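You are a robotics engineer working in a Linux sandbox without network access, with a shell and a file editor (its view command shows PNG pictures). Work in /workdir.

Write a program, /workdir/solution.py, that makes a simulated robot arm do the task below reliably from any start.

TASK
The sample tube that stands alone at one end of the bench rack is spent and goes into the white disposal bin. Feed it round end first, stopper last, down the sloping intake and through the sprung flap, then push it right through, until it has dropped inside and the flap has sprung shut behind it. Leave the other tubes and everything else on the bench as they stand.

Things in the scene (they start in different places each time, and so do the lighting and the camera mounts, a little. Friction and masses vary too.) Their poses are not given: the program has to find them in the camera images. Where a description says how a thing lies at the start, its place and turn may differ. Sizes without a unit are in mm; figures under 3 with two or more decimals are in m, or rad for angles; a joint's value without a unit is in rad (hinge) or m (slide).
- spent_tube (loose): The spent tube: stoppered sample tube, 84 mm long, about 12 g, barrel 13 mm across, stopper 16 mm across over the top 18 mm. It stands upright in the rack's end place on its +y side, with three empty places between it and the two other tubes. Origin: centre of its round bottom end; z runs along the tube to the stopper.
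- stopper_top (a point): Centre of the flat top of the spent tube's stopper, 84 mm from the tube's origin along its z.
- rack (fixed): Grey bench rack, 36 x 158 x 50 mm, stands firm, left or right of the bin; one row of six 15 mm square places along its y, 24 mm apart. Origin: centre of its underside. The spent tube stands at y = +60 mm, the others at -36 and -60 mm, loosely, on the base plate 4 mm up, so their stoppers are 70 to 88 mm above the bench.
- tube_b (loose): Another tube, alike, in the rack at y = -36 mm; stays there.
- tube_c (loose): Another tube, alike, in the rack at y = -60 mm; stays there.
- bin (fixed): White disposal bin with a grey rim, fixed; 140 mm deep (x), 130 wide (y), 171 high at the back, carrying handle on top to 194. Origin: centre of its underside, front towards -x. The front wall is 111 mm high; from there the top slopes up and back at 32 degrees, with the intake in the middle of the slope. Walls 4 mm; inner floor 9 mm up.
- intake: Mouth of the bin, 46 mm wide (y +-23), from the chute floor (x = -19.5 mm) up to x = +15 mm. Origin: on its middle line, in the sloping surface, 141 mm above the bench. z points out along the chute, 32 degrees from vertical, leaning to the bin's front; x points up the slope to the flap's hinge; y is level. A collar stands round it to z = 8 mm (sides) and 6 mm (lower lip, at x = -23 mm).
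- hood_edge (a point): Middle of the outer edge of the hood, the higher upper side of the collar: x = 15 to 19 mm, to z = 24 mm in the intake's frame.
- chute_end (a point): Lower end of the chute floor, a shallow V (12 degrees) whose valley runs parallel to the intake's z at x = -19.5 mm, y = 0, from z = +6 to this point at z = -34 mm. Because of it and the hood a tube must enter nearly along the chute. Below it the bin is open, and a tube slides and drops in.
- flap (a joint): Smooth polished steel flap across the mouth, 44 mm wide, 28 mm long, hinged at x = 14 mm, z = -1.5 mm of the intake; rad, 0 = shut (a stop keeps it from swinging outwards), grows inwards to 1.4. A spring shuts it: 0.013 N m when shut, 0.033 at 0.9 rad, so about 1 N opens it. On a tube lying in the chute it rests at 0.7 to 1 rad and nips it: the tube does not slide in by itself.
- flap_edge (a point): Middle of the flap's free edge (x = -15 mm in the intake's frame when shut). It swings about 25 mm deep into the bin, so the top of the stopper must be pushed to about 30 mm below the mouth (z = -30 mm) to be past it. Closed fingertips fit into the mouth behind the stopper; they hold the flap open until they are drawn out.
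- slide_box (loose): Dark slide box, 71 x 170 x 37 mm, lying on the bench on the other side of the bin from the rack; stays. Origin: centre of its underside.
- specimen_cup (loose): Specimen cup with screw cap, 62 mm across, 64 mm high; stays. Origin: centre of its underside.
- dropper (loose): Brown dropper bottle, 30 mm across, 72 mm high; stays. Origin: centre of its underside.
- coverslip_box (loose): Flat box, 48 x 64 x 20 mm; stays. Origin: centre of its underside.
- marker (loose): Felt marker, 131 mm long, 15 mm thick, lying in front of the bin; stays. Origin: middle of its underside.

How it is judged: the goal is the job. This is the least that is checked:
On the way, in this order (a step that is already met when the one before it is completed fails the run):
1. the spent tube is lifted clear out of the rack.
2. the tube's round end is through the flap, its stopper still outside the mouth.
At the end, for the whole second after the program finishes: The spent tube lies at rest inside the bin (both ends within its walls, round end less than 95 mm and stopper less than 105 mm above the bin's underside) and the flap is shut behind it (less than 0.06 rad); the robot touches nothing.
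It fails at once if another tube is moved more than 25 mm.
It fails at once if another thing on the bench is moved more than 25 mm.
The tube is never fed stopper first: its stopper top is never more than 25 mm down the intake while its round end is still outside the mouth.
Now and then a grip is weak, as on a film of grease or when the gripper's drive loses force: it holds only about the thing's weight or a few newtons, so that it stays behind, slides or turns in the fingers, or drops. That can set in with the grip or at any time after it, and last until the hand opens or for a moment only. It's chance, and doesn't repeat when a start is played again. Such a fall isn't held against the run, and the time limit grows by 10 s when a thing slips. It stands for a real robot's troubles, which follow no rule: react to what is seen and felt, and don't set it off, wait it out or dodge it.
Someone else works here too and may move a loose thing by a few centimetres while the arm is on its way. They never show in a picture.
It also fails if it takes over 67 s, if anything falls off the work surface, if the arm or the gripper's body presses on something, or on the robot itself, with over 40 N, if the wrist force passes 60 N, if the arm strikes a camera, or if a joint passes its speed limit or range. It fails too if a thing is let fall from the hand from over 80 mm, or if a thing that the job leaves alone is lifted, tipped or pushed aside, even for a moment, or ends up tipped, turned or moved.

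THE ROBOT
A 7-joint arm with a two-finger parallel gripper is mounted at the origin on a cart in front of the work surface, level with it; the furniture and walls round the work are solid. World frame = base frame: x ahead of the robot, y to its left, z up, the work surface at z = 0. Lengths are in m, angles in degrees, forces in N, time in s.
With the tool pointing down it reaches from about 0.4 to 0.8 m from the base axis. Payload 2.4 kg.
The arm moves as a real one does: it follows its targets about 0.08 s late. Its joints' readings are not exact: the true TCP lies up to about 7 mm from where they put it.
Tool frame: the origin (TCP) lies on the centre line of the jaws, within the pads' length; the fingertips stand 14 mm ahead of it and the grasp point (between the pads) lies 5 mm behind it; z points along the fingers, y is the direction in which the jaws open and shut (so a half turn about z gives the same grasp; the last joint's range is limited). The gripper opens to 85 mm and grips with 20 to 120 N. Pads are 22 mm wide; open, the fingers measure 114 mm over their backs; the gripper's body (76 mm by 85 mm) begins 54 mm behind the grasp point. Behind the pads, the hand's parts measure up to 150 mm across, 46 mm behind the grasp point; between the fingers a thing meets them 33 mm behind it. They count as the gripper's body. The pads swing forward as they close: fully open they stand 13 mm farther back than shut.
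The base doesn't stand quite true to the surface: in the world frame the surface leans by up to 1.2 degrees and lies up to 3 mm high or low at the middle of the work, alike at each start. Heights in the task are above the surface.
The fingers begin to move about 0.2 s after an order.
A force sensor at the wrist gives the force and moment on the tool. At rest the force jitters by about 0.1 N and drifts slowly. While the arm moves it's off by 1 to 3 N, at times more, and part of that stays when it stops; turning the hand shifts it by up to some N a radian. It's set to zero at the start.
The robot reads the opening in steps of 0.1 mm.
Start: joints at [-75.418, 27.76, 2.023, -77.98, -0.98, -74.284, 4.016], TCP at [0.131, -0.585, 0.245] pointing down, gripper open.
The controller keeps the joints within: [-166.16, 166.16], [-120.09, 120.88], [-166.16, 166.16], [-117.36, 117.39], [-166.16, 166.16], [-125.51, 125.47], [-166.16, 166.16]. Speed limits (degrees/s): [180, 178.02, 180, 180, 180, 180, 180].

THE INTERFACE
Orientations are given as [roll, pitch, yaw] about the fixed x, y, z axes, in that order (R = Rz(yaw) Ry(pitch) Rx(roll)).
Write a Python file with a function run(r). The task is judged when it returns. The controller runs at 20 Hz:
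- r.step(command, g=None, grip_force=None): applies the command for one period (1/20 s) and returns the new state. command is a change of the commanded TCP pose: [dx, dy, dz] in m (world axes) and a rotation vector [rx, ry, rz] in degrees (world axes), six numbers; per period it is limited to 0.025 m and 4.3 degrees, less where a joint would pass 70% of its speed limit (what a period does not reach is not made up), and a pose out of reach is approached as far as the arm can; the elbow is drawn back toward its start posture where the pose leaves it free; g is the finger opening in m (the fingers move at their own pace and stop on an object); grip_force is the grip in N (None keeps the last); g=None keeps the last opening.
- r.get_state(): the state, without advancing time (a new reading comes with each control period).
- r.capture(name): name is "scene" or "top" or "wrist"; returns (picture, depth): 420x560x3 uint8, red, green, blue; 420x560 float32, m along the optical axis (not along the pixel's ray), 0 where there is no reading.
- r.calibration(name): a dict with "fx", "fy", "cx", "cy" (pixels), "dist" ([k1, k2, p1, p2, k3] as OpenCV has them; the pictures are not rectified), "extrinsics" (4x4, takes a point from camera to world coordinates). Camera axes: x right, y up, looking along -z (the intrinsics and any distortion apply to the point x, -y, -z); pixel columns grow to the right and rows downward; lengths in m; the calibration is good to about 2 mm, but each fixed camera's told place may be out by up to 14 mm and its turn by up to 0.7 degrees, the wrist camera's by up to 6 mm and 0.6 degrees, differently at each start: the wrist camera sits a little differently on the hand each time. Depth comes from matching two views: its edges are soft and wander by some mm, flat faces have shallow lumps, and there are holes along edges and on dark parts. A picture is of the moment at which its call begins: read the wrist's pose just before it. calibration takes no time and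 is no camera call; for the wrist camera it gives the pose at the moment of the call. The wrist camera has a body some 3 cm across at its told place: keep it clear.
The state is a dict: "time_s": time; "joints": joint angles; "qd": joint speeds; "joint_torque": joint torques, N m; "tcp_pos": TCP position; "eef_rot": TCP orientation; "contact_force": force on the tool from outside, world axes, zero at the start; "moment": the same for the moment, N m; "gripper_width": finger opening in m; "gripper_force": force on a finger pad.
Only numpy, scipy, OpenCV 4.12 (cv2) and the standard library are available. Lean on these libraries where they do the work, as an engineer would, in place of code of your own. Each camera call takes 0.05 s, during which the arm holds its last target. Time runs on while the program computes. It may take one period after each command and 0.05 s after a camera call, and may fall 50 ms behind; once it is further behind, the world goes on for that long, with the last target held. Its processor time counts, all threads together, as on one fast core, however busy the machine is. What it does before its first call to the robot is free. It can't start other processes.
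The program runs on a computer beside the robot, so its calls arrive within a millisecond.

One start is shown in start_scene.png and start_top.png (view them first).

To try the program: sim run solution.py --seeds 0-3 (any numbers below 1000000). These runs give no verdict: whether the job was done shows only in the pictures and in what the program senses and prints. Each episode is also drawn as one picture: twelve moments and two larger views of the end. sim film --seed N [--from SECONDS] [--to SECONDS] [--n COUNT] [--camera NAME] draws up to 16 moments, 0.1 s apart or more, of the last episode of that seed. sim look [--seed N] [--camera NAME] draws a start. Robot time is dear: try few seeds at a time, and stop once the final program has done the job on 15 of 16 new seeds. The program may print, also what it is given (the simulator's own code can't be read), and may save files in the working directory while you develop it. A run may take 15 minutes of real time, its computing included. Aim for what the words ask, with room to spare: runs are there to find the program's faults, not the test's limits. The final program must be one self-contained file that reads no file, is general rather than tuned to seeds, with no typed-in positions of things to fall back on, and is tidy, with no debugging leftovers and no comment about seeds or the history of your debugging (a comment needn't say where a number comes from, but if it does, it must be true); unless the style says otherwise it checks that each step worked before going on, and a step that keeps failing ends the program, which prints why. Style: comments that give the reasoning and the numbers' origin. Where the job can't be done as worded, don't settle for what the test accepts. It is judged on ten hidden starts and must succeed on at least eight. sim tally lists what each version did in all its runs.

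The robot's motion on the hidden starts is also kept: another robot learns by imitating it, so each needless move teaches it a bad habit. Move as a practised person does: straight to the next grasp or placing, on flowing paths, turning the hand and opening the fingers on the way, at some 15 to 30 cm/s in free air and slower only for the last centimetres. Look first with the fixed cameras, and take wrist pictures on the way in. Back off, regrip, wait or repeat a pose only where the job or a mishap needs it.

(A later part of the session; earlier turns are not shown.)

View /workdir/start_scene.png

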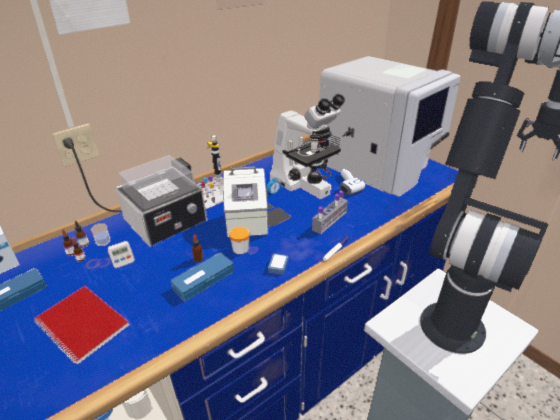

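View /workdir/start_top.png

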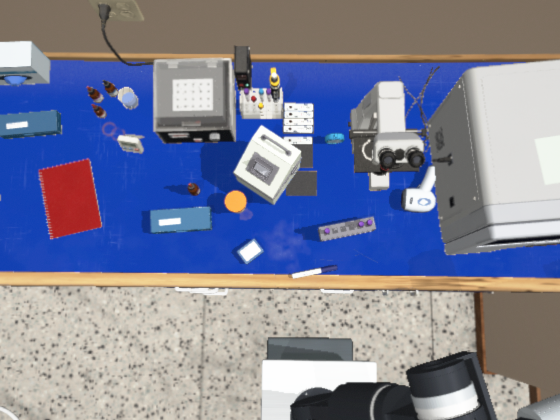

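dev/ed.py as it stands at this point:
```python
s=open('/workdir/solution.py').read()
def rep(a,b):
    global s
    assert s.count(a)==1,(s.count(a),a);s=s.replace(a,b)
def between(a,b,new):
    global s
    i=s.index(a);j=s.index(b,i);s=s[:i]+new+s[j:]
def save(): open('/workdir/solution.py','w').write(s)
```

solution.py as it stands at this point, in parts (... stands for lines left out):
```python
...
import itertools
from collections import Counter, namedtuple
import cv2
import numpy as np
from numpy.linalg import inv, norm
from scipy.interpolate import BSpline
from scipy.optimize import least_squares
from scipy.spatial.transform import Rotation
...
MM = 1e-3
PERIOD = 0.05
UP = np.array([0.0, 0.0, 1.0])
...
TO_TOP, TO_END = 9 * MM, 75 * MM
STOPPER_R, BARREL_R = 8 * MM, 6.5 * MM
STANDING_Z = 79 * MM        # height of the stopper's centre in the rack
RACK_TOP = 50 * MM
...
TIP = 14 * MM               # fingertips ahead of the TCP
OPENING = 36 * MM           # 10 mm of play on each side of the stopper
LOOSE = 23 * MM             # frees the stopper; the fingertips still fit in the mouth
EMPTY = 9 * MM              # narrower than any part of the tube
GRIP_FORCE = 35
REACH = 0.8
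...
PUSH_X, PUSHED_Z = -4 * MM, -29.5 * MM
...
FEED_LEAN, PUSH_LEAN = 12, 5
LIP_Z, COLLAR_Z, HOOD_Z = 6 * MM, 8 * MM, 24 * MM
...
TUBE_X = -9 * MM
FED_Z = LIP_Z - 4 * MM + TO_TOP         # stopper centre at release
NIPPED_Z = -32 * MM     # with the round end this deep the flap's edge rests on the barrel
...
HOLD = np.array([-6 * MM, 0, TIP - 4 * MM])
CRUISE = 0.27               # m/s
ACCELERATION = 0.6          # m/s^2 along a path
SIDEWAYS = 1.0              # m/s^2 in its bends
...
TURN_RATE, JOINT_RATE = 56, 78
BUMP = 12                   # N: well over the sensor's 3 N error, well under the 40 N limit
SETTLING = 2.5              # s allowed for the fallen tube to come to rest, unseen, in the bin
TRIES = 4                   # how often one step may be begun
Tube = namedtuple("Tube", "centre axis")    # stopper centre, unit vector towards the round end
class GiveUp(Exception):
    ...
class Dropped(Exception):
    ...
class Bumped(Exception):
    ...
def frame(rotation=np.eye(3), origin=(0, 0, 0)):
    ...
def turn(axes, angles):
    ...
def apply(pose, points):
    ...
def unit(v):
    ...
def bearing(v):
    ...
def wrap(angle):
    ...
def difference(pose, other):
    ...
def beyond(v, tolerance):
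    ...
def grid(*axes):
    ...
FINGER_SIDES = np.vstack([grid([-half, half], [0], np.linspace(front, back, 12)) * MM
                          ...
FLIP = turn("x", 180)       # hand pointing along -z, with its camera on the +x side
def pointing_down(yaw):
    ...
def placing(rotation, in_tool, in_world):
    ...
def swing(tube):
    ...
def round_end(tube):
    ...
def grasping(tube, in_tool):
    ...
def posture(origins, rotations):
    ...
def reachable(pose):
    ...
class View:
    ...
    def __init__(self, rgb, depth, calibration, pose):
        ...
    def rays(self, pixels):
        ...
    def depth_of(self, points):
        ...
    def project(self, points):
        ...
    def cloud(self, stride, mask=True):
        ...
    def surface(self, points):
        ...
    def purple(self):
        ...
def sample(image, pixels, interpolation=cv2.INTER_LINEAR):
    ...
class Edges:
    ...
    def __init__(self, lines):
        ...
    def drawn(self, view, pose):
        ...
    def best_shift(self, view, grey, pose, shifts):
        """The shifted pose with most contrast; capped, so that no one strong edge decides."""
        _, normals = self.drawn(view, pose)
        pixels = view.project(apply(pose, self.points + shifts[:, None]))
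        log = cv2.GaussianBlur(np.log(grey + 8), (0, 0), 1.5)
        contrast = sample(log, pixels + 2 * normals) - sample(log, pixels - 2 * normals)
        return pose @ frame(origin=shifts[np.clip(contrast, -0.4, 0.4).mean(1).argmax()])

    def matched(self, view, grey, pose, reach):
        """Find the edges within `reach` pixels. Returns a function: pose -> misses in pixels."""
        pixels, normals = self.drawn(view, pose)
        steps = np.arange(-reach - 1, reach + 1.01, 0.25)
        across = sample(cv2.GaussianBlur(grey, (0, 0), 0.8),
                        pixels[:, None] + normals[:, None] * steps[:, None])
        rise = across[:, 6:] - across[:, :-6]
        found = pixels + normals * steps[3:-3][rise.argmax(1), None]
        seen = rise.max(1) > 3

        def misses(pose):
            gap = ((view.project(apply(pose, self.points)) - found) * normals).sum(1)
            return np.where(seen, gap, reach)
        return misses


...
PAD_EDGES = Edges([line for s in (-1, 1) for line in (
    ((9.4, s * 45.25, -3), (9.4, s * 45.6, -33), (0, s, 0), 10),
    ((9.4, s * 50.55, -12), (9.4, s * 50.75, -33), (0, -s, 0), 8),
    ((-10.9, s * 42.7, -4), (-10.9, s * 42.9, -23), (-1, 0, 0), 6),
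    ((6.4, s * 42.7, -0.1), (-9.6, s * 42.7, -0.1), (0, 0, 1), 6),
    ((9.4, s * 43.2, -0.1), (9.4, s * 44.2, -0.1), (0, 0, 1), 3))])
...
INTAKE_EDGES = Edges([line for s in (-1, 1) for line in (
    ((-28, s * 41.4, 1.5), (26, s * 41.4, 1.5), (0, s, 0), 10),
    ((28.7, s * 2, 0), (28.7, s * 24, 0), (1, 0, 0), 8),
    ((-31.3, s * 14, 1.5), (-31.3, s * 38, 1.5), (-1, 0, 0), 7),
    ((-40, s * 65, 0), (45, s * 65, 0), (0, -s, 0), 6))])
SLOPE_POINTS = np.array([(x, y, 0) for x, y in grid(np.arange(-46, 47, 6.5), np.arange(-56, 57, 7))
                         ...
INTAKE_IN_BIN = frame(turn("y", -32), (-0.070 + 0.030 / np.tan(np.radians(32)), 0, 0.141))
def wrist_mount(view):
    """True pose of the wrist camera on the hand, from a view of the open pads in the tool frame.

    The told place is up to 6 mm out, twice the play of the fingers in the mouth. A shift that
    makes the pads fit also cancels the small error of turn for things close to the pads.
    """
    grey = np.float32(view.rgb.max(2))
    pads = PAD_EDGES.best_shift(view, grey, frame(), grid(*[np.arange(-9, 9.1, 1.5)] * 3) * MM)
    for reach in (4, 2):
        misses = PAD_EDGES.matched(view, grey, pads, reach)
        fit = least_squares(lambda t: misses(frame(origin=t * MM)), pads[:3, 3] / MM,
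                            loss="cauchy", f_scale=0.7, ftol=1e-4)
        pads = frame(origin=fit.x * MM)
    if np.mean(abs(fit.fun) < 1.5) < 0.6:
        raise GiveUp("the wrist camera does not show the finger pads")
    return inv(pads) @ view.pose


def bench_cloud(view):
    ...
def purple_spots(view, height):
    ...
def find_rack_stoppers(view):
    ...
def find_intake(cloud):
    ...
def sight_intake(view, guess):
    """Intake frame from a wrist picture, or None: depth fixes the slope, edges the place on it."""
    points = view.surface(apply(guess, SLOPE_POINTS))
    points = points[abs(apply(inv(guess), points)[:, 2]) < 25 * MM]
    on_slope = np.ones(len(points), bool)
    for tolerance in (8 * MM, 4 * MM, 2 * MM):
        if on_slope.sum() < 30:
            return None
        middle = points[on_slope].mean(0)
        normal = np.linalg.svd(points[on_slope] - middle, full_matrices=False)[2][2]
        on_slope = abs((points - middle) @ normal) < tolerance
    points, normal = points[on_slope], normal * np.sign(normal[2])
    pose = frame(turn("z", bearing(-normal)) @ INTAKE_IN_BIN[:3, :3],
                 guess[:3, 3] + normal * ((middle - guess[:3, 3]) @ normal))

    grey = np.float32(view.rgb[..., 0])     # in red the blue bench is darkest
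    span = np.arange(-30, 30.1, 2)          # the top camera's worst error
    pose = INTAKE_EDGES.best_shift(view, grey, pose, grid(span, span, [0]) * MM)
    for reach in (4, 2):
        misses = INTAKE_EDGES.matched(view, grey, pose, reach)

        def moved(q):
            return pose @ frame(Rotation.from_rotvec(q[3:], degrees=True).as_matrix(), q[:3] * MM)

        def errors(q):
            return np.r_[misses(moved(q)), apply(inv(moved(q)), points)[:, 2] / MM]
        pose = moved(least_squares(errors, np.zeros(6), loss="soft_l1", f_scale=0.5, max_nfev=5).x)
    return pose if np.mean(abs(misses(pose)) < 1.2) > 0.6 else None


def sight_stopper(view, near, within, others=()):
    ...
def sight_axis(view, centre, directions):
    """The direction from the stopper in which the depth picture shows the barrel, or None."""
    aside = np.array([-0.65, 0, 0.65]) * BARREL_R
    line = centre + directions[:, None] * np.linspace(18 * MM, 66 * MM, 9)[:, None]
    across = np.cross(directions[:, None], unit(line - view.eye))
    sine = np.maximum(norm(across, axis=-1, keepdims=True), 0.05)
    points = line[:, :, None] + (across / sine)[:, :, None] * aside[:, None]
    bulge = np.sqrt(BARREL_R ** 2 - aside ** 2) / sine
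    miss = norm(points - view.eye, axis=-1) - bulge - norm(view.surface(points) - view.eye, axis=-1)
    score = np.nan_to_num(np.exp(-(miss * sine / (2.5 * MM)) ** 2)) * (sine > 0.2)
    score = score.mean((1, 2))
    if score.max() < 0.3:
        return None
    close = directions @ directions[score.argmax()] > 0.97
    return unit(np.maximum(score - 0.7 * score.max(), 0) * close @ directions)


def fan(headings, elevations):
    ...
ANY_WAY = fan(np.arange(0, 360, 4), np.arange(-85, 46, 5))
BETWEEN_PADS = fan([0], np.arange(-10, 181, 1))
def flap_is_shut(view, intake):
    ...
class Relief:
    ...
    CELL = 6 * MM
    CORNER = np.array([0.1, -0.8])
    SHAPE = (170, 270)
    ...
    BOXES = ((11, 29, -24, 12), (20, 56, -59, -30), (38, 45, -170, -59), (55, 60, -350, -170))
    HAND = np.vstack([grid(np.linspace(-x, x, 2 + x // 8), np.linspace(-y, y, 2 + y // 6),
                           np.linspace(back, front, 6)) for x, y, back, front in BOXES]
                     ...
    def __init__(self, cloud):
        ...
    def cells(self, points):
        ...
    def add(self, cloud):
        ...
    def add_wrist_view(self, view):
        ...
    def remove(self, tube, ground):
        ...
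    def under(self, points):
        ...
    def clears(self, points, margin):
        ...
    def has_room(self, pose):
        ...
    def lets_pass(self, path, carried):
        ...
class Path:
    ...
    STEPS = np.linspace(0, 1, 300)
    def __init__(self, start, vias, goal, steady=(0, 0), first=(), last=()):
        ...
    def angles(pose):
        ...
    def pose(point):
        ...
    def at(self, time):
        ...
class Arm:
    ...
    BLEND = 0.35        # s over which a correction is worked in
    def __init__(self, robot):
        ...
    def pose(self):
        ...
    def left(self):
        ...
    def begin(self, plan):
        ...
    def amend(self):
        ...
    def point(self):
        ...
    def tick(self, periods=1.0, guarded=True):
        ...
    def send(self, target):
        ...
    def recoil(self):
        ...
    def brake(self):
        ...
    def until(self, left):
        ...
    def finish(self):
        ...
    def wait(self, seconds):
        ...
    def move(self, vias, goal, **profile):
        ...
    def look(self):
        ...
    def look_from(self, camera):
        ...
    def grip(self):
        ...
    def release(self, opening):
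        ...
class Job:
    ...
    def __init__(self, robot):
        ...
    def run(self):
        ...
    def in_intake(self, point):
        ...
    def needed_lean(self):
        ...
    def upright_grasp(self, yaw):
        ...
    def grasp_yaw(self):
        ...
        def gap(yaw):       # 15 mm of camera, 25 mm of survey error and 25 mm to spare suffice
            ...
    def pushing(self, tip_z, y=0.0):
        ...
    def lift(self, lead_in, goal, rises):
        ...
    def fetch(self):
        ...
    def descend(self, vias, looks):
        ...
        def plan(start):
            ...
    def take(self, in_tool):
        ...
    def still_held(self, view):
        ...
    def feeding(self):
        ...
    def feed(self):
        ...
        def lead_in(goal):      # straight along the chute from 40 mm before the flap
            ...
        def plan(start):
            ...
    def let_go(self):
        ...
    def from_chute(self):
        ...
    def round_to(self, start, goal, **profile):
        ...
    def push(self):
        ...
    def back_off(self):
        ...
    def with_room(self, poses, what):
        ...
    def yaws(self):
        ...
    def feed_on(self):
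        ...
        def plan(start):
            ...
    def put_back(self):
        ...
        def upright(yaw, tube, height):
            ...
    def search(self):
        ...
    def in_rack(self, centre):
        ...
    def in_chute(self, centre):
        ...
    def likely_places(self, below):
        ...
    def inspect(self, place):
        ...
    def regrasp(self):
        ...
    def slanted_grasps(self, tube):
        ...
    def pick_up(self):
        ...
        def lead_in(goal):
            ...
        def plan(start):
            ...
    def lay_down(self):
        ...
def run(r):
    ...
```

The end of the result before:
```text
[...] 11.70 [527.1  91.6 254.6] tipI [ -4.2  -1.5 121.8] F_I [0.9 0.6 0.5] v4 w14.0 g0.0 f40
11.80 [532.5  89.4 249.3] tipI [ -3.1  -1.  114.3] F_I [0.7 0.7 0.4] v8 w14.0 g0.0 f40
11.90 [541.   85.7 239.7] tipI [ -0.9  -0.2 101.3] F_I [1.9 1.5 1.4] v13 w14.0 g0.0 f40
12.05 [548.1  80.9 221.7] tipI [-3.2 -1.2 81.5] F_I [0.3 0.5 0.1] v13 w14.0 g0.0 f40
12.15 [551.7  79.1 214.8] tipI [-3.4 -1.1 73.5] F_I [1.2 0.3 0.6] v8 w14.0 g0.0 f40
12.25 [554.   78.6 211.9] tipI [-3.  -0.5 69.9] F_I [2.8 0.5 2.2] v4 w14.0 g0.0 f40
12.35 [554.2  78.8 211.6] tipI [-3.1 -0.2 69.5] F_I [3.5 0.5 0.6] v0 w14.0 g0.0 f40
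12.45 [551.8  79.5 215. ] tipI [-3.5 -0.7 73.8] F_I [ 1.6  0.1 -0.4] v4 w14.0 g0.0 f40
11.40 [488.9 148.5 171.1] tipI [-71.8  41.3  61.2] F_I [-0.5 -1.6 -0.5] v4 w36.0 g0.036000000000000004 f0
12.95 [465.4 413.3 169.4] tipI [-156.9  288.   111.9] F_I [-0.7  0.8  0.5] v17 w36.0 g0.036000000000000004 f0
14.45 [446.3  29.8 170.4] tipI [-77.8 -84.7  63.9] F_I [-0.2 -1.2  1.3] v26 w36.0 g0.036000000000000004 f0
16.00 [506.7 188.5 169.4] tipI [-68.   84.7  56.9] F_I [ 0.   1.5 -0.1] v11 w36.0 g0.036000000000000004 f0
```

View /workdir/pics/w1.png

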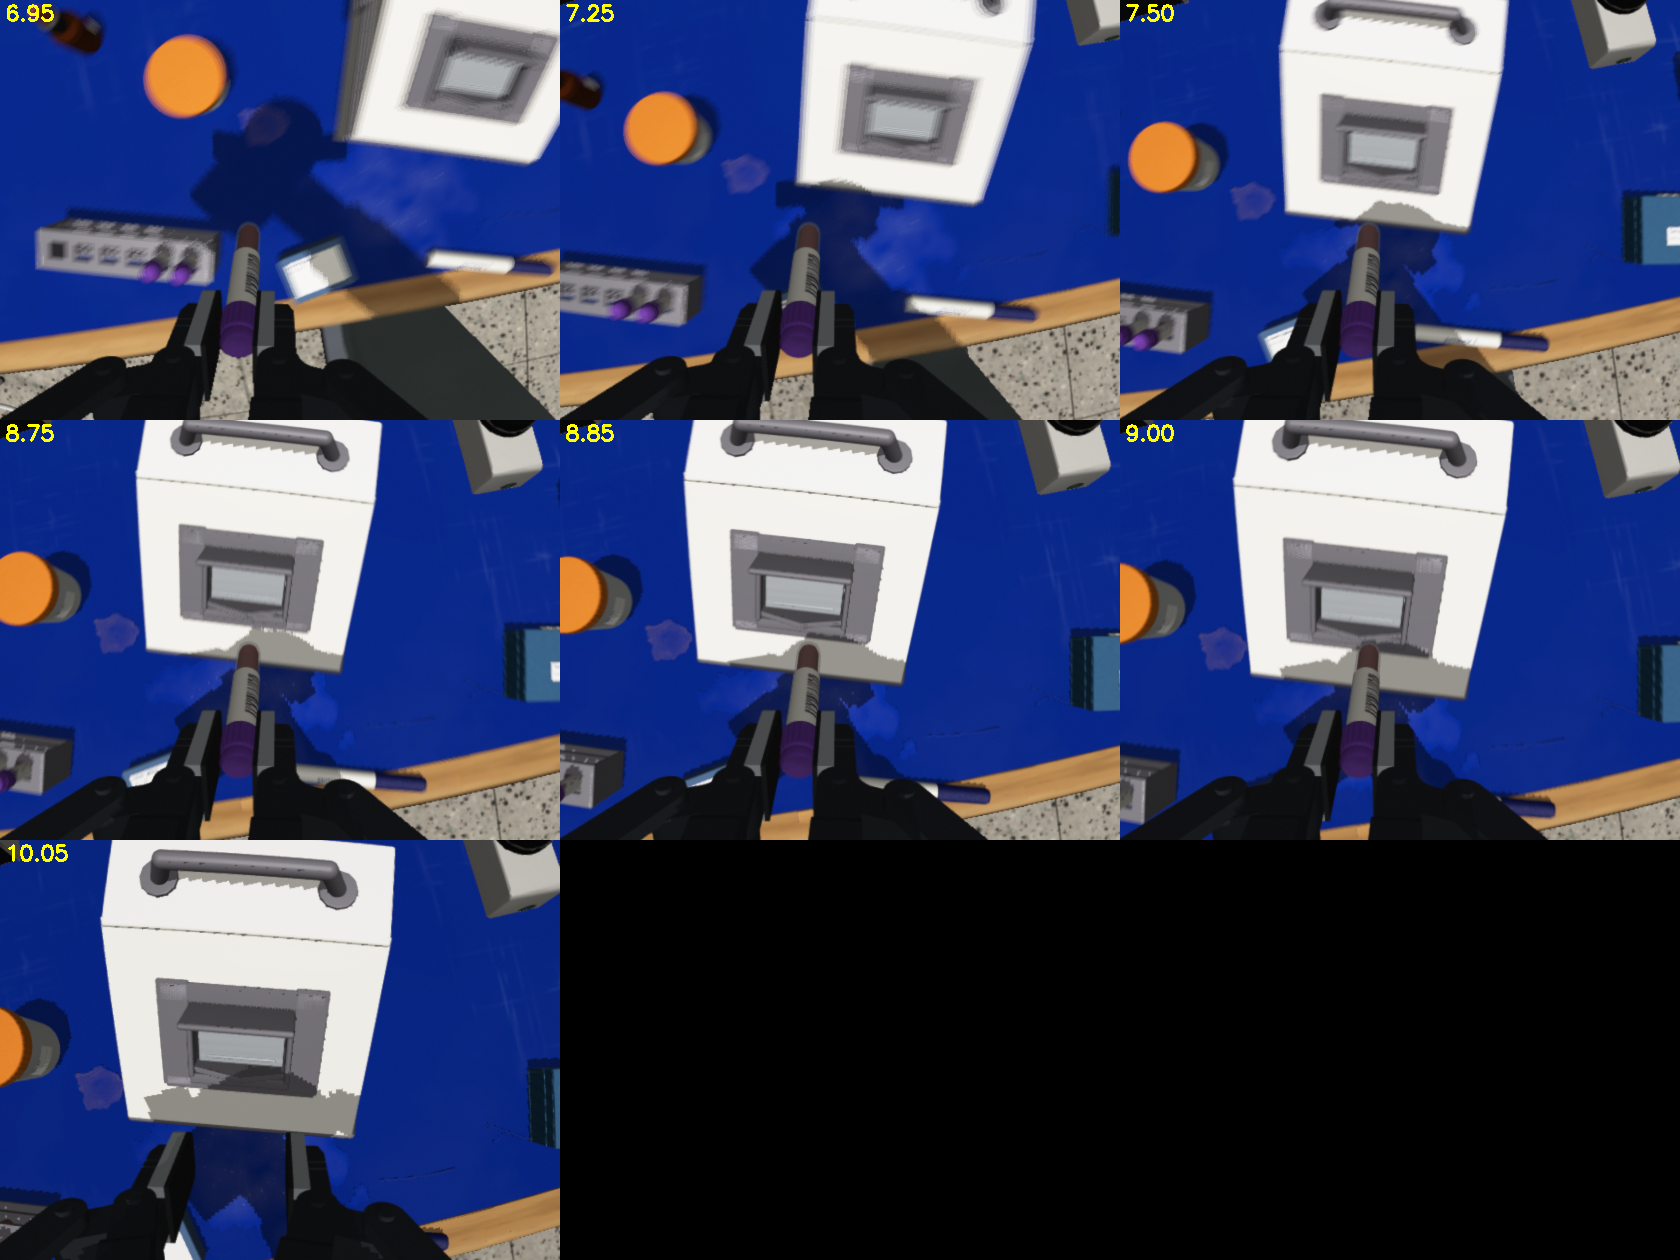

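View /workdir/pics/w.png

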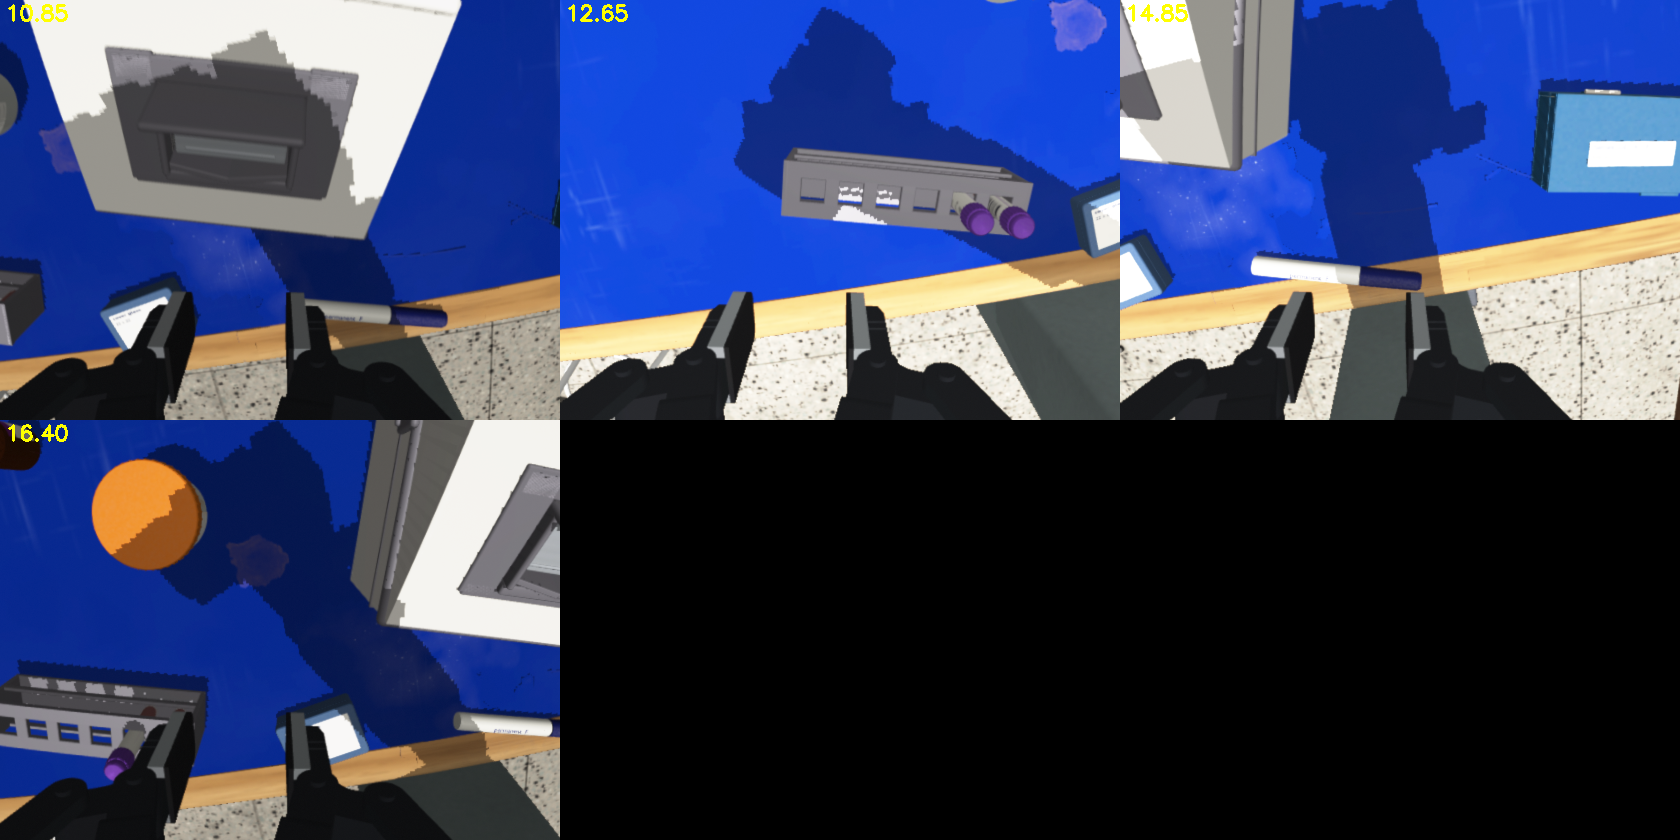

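```bash
cd /workdir; cat > dev/edit4.py <<'E'
from ed import *
rep('''    def matched(self, view, grey, pose, reach):''','''    def matched(self, view, grey, pose, reach, blur):''')
rep("cv2.GaussianBlur(grey, (0, 0), 0.8),\n","cv2.GaussianBlur(grey, (0, 0), blur),\n")
rep("PAD_EDGES.matched(view, grey, pads, reach)","PAD_EDGES.matched(view, grey, pads, reach, blur=0.8)")
rep('''    for reach in (4, 2):
        misses = INTAKE_EDGES.matched(view, grey, pose, reach)
''','''    for reach in (5, 4):
        # In dim light a moving picture shows each edge several times; the blur merges them.
        misses = INTAKE_EDGES.matched(view, grey, pose, reach, blur=2.0)
''')
rep("np.mean(abs(misses(pose)) < 1.2) > 0.6","np.mean(abs(misses(pose)) < 2) > 0.6")
rep("seen = rise.max(1) > 3","seen = rise.max(1) > 2")
between('''    aside = np.array([-0.65''','''    if score.max() < 0.3''','''    aside = np.array([-0.65, 0, 0.65, -1.9, 1.9]) * BARREL_R       # three on it, two beside it
    line = centre + directions[:, None] * np.linspace(18 * MM, 66 * MM, 9)[:, None]
    across = np.cross(directions[:, None], unit(line - view.eye))
    sine = np.maximum(norm(across, axis=-1, keepdims=True), 0.05)
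    points = line[:, :, None] + (across / sine)[:, :, None] * aside[:, None]
    # How far the seen surface stands proud of the axis, towards the camera.
    proud = sine * (norm(points - view.eye, axis=-1) - norm(view.surface(points) - view.eye, axis=-1))
    miss = proud[..., :3] - np.sqrt(BARREL_R ** 2 - aside[:3] ** 2)
    fits = np.nan_to_num(np.exp(-(miss / (2.5 * MM)) ** 2)).mean(2)
    flat = np.all(proud[..., 3:] > 0, axis=2)       # a face that merely lies at the right depth
    score = (fits * ~flat * (sine[..., 0] > 0.2)).mean(1)
''')
save()
E
cd dev; python3 edit4.py; cd ..; cat > dev/t3.py <<'E'
import sys;sys.path.insert(0,'/workdir')
from solution import *
import pickle
np.set_printoptions(precision=1,suppress=True,linewidth=190)
tcp=lambda s:frame(turn('xyz',s['eef_rot']),s['tcp_pos'])
rng=np.random.default_rng(0)
for f in sys.argv[1:]:
    d=pickle.load(open(f,'rb'));I=d['intake'];print(f);tt=np.array([l[0]['time_s'] for l in d['log']]);pp=np.array([l[0]['tcp_pos'] for l in d['log']])
    for n,s,(rgb,dep),cal in d['shots']:
        if n=='wrist' and s['time_s']>2:
            H=tcp(s);v=View(rgb,dep,cal,H@d['mount']);G=frame(origin=rng.uniform(-.015,.015,3))@I@frame(turn('z',rng.uniform(-7,7)))
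            o=sight_intake(v,G);k=np.argmin(abs(tt-s['time_s']));vel=(pp[k]-pp[k-1])/(tt[k]-tt[k-1])@I[:3,:3]*100
            print('%.2f'%s['time_s'],apply(inv(I),H[:3,3])*1e3,'v',vel.round(),end=' ')
            if o is not None:
                D=inv(I)@o;print('err',D[:3,3]*1e3,Rotation.from_matrix(D[:3,:3]).as_rotvec(degrees=True),end=' ')
            if 10<s['gripper_width']*1e3<18:
                c=sight_stopper(v,apply(H,HOLD),.045);a=sight_axis(v,c,BETWEEN_PADS@H[:3,:3].T)
                print('held',apply(inv(H),c)*1e3,a is not None and swing(Tube(c,a@H[:3,:3])).round(1),end='')
            print()
E
python3 dev/t3.py data/run_{485_82,463_169,409_57,472_58}.pkl
```

```bash
cd /workdir; sim film --seed 26 --from 9.0 --to 10.5 --n 12 --camera scene
```

```text
data/run_485_82.pkl
4.05 [-109.4  195.7  154.7] v [-3. 27. -4.] 
4.35 [-119.   276.8  132.6] v [ -4.  28. -12.] 
4.65 [-142.9  305.3   89.4] v [ -8.  -1. -17.] 
6.00 [-141.   300.4   88.3] v [10. -1. 17.] held [-5.5 -0.4  9.3] 11.2
6.95 [-49.6 120.  162.1] v [  7. -26.  -0.] held [-5.5 -0.4  9.3] 11.5
7.25 [-30.4  42.3 158.1] v [  7. -27.  -3.] held [-5.4 -0.4  9.2] 10.9
7.50 [-16.5  -6.7 142.9] v [  5. -15.  -9.] err [-0.  -1.1  0.7] [-0.  -0.3  0.1] held [-5.5 -0.5  9.3] 11.7
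8.75 [-16.  -11.8 118.5] v [  0.   1. -15.] err [-0.   0.2  0.4] [-0.  -0.3  0.1] held [-5.5 -0.5  9.2] 11.1
8.85 [-17.3 -11.8 103.2] v [ -1.  -0. -15.] err [-0.3 -0.1  0.4] [-0.2 -0.3 -0.1] held [-5.5 -0.5  9.3] 11.4
9.00 [-17.1 -11.   88.4] v [ 1.  1. -9.] err [-0.   0.2 -0.1] [-0.4 -0.   0. ] held [-5.5 -0.5  9.2] 11.5
10.05 [-13.8  -7.6  74.8] v [ 0.  0. -0.] err [-0.4  0.   0.1] [0. 0. 0.] 
10.85 [-44.6 -10.   58.1] v [-5. -1. -0.] err [-0.9  0.1 -0.5] [-0.   0.1 -0. ] 
12.65 [-151.2  296.8  125.5] v [-0.  1. -0.] 
14.85 [ -60.5 -132.7   69.5] v [ 0. -1. -1.] 
16.40 [-60.4 127.5  68.9] v [0. 0. 0.] 
data/run_463_169.pkl
2.35 [  26.  -357.    82.5] v [ 4. 26. -8.] 
2.70 [  26.2 -262.7   46.9] v [ -4.  26. -14.] 
2.95 [   4.2 -241.3    3.2] v [-13.  -1. -20.] 
4.30 [   3.3 -244.1    2.2] v [ 9. -0. 17.] held [-4.4 -0.5  9.8] 8.4
4.95 [  30.  -146.3  108.2] v [-4. 25. 10.] err [ 0.3 -0.6  2.1] [-1.2 -0.1  0.6] held [-4.3 -0.6  9.7] 7.6
5.20 [ 16.9 -83.4 128.6] v [-7. 27.  8.] err [-0.6  0.3  1.6] [ 0.3 -0.  -0.1] held [-4.5 -0.6  9.8] 8.3
5.50 [  2.7 -18.3 132.6] v [-4. 19. -4.] err [-0.9  0.4  0.9] [ 0.2 -0.1 -0. ] held [-4.3 -0.6  9.7] 7.7
6.45 [-2.5 -0.3 30.5] v [  0.   0. -10.] err [-0.1 -0.  -0.2] [-0.  -0.2  0. ] held [-4.4 -0.5  9.8] False
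7.05 [-0.9  1.3 29.9] v [1. 1. 9.] err [0.2 0.  0.1] [-0.1 -0.5 -0.1] 
9.40 [-1.1  0.2 74.5] v [-0. -1.  0.] err [-0.3  0.1  0.4] [ 0.1 -0.4  0. ] 
data/run_409_57.pkl
2.35 [ -20.9 -290.5   76.6] v [ -4.  17. -20.] 
2.55 [ -43.2 -278.9   34.3] v [-13.  -0. -22.] 
3.95 [ -45.9 -281.3   31.9] v [ 9. -0. 17.] held [-4.6 -0.4  9.6] 6.1
4.65 [   2.2 -164.8  126. ] v [ 1. 27.  6.] held [-4.5 -0.5  9.5] 5.6
4.95 [  2.9 -84.9 139. ] v [ 1. 28.  4.] err [ 0.3 -0.2  0.1] [0.  0.8 0.2] held [-4.7 -0.5  9.5] 5.7
5.25 [  1.5 -18.7 131.4] v [-0. 19. -7.] err [ 0.3 -0.3  0.1] [ 0.  -0.1  0. ] held [-4.7 -0.5  9.6] 6.4
6.20 [-1.4 -0.8 28.6] v [-0. -0. -9.] err [ 1.2 -0.  -0.6] [-0.1 -0.  -0.1] held [-4.5 -0.4  9.5] False
9.25 [-12.   -0.6 126.8] v [-0.  2. -4.] held [-4.5 -0.5 10. ] 6.2
9.35 [-13.1  -1.2 116.6] v [ -1.  -1. -10.] held [-4.6 -0.4 10. ] 5.7
9.50 [-13.3  -1.6  95.4] v [  0.   0. -12.] held [-4.7 -0.5 10.1] 6.0
9.65 [-11.3  -2.1  79.4] v [ 3. -0. -8.] held [-4.6 -0.5 10.1] 5.7
11.90 [  0.4  -0.2 115.2] v [  3.   1. -15.] err [-0.6  1.5 -0.6] [ 0. -0.  0.] held [-1.5 -0.4  7.9] 32.1
14.35 [ -47.3 -279.8   39.1] v [-0.  0. -1.] held [-1.4 -0.4  7.8] 31.8
15.05 [ -50.3 -281.2   23.2] v [-2. -0. -3.] held [-1.2 -0.4  7.7] 32.0
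16.80 [ -76.5 -280.6  -14.6] v [ 0.  0. -0.] 
16.90 [ -76.3 -280.5  -15.6] v [ 0.  0. -1.] 
18.00 [ -44.  -282.1   35.1] v [12. -1. 18.] held [-2.9 -0.4 11.7] 10.3
18.75 [   0.6 -144.9  128.1] v [ 1. 27.  5.] held [-3.  -0.4 11.8] 10.9
19.05 [ -1.6 -64.8 140.9] v [-2. 27.  3.] err [ 0.1 -0.1  0. ] [0.3 0.1 0. ] held [-3.  -0.4 11.7] 10.6
19.35 [ -2.   -3.8 132.4] v [-1. 12. -9.] err [0.1 0.1 0.4] [-0.3 -0.1  0. ] held [-2.9 -0.4 11.7] 10.4
20.30 [-4.2 -0.3 28.9] v [ 0.  0. -9.] err [ 1.   0.2 -0.3] [-0.   0.1 -0.1] held [-2.9 -0.4 11.7] False
data/run_472_58.pkl
2.20 [ -23.3 -304.2  124.2] v [ 10.  22. -13.] 
2.55 [  17.1 -248.6   57.1] v [  6.  11. -25.] 
2.75 [   6.4 -238.4   12.7] v [-11.   1. -23.] 
4.15 [  -0.6 -241.3    5.8] v [ 9. -0. 17.] held [-5.  -1.1  9.4] 12.7
4.85 [  18.5 -131.9  117.1] v [-5. 25. 10.] err [ 0.6 -0.1  2. ] [ 0.2 -0.5 -0.2] held [-4.9 -1.1  9.3] 12.4
5.15 [  4.2 -57.3 140.1] v [-2. 26.  5.] err [ 0.  -0.1  1.1] [-0.  -0.5 -0.1] held [-5.  -1.1  9.1] 12.3
5.40 [  0.5  -8.9 138.9] v [-4. 15. -6.] err [ 0.1 -0.5  0.8] [-0.4 -0.5 -0. ] held [-5.  -1.1  9.3] 12.2
6.35 [-1.4 -1.  31. ] v [  0.   0. -10.] err [ 1.1 -1.4  1.1] [-0.3 -0.7 -0.1] held [-5.  -1.   9.2] False
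10.75 [  3.4  21.1 130.7] v [-0.  1. -0.] held [-5.6 -1.1  9.8] 8.4
10.85 [  2.9  22.  129.8] v [-0.  1. -1.] held [-5.6 -1.1  9.9] 9.1
11.00 [  2.7  23.1 128.5] v [ 0.  1. -1.] held [-5.6 -1.1  9.9] 8.6
11.15 [  1.9  23.4 127. ] v [-0.  0. -0.] held [-5.5 -1.1  9.7] 8.5
15.65 [ 0.5 -0.1 98.1] v [ -1.  -1. -12.] err [-0.2  0.9 -0.3] [-0.  -0.3  0.2] held [-5.5 -1.1  9.8] 8.6
15.75 [-1.9  0.6 87.5] v [ -2.   1. -11.] err [-0.4  0.8 -0.3] [ 0.  -0.6  0. ] held [-5.5 -1.1  9.7] 9.1
15.90 [-1.4  0.4 73.1] v [  1.  -0. -10.] err [-0.1  0.6 -0.2] [-0.  -0.6 -0. ] held [-5.7 -1.1  9.9] 8.5
16.05 [-2.3  1.  57.5] v [  1.  -1. -10.] err [-0.2  0.5 -0.3] [-0.1 -0.3 -0. ] held [-5.6 -1.1  9.6] 6.7
16.30 [-3.   0.3 31.4] v [ -1.   0. -11.] err [0.  0.2 0.1] [ 0.  -0.6 -0. ] held [-5.6 -1.1  9.7] 7.5
16.90 [-0.8  0.3 28.7] v [-1.  0.  8.] err [0.1 0.1 0.3] [-0.3 -0.2  0.1] 
19.25 [-1.   0.  74.5] v [ 0. -1.  1.] err [ 0.  -0.3  0.8] [0.2 0.7 0. ]
```

```text
picture: /workdir/pics/part_0_26.png
```

View /workdir/pics/part_0_26.png

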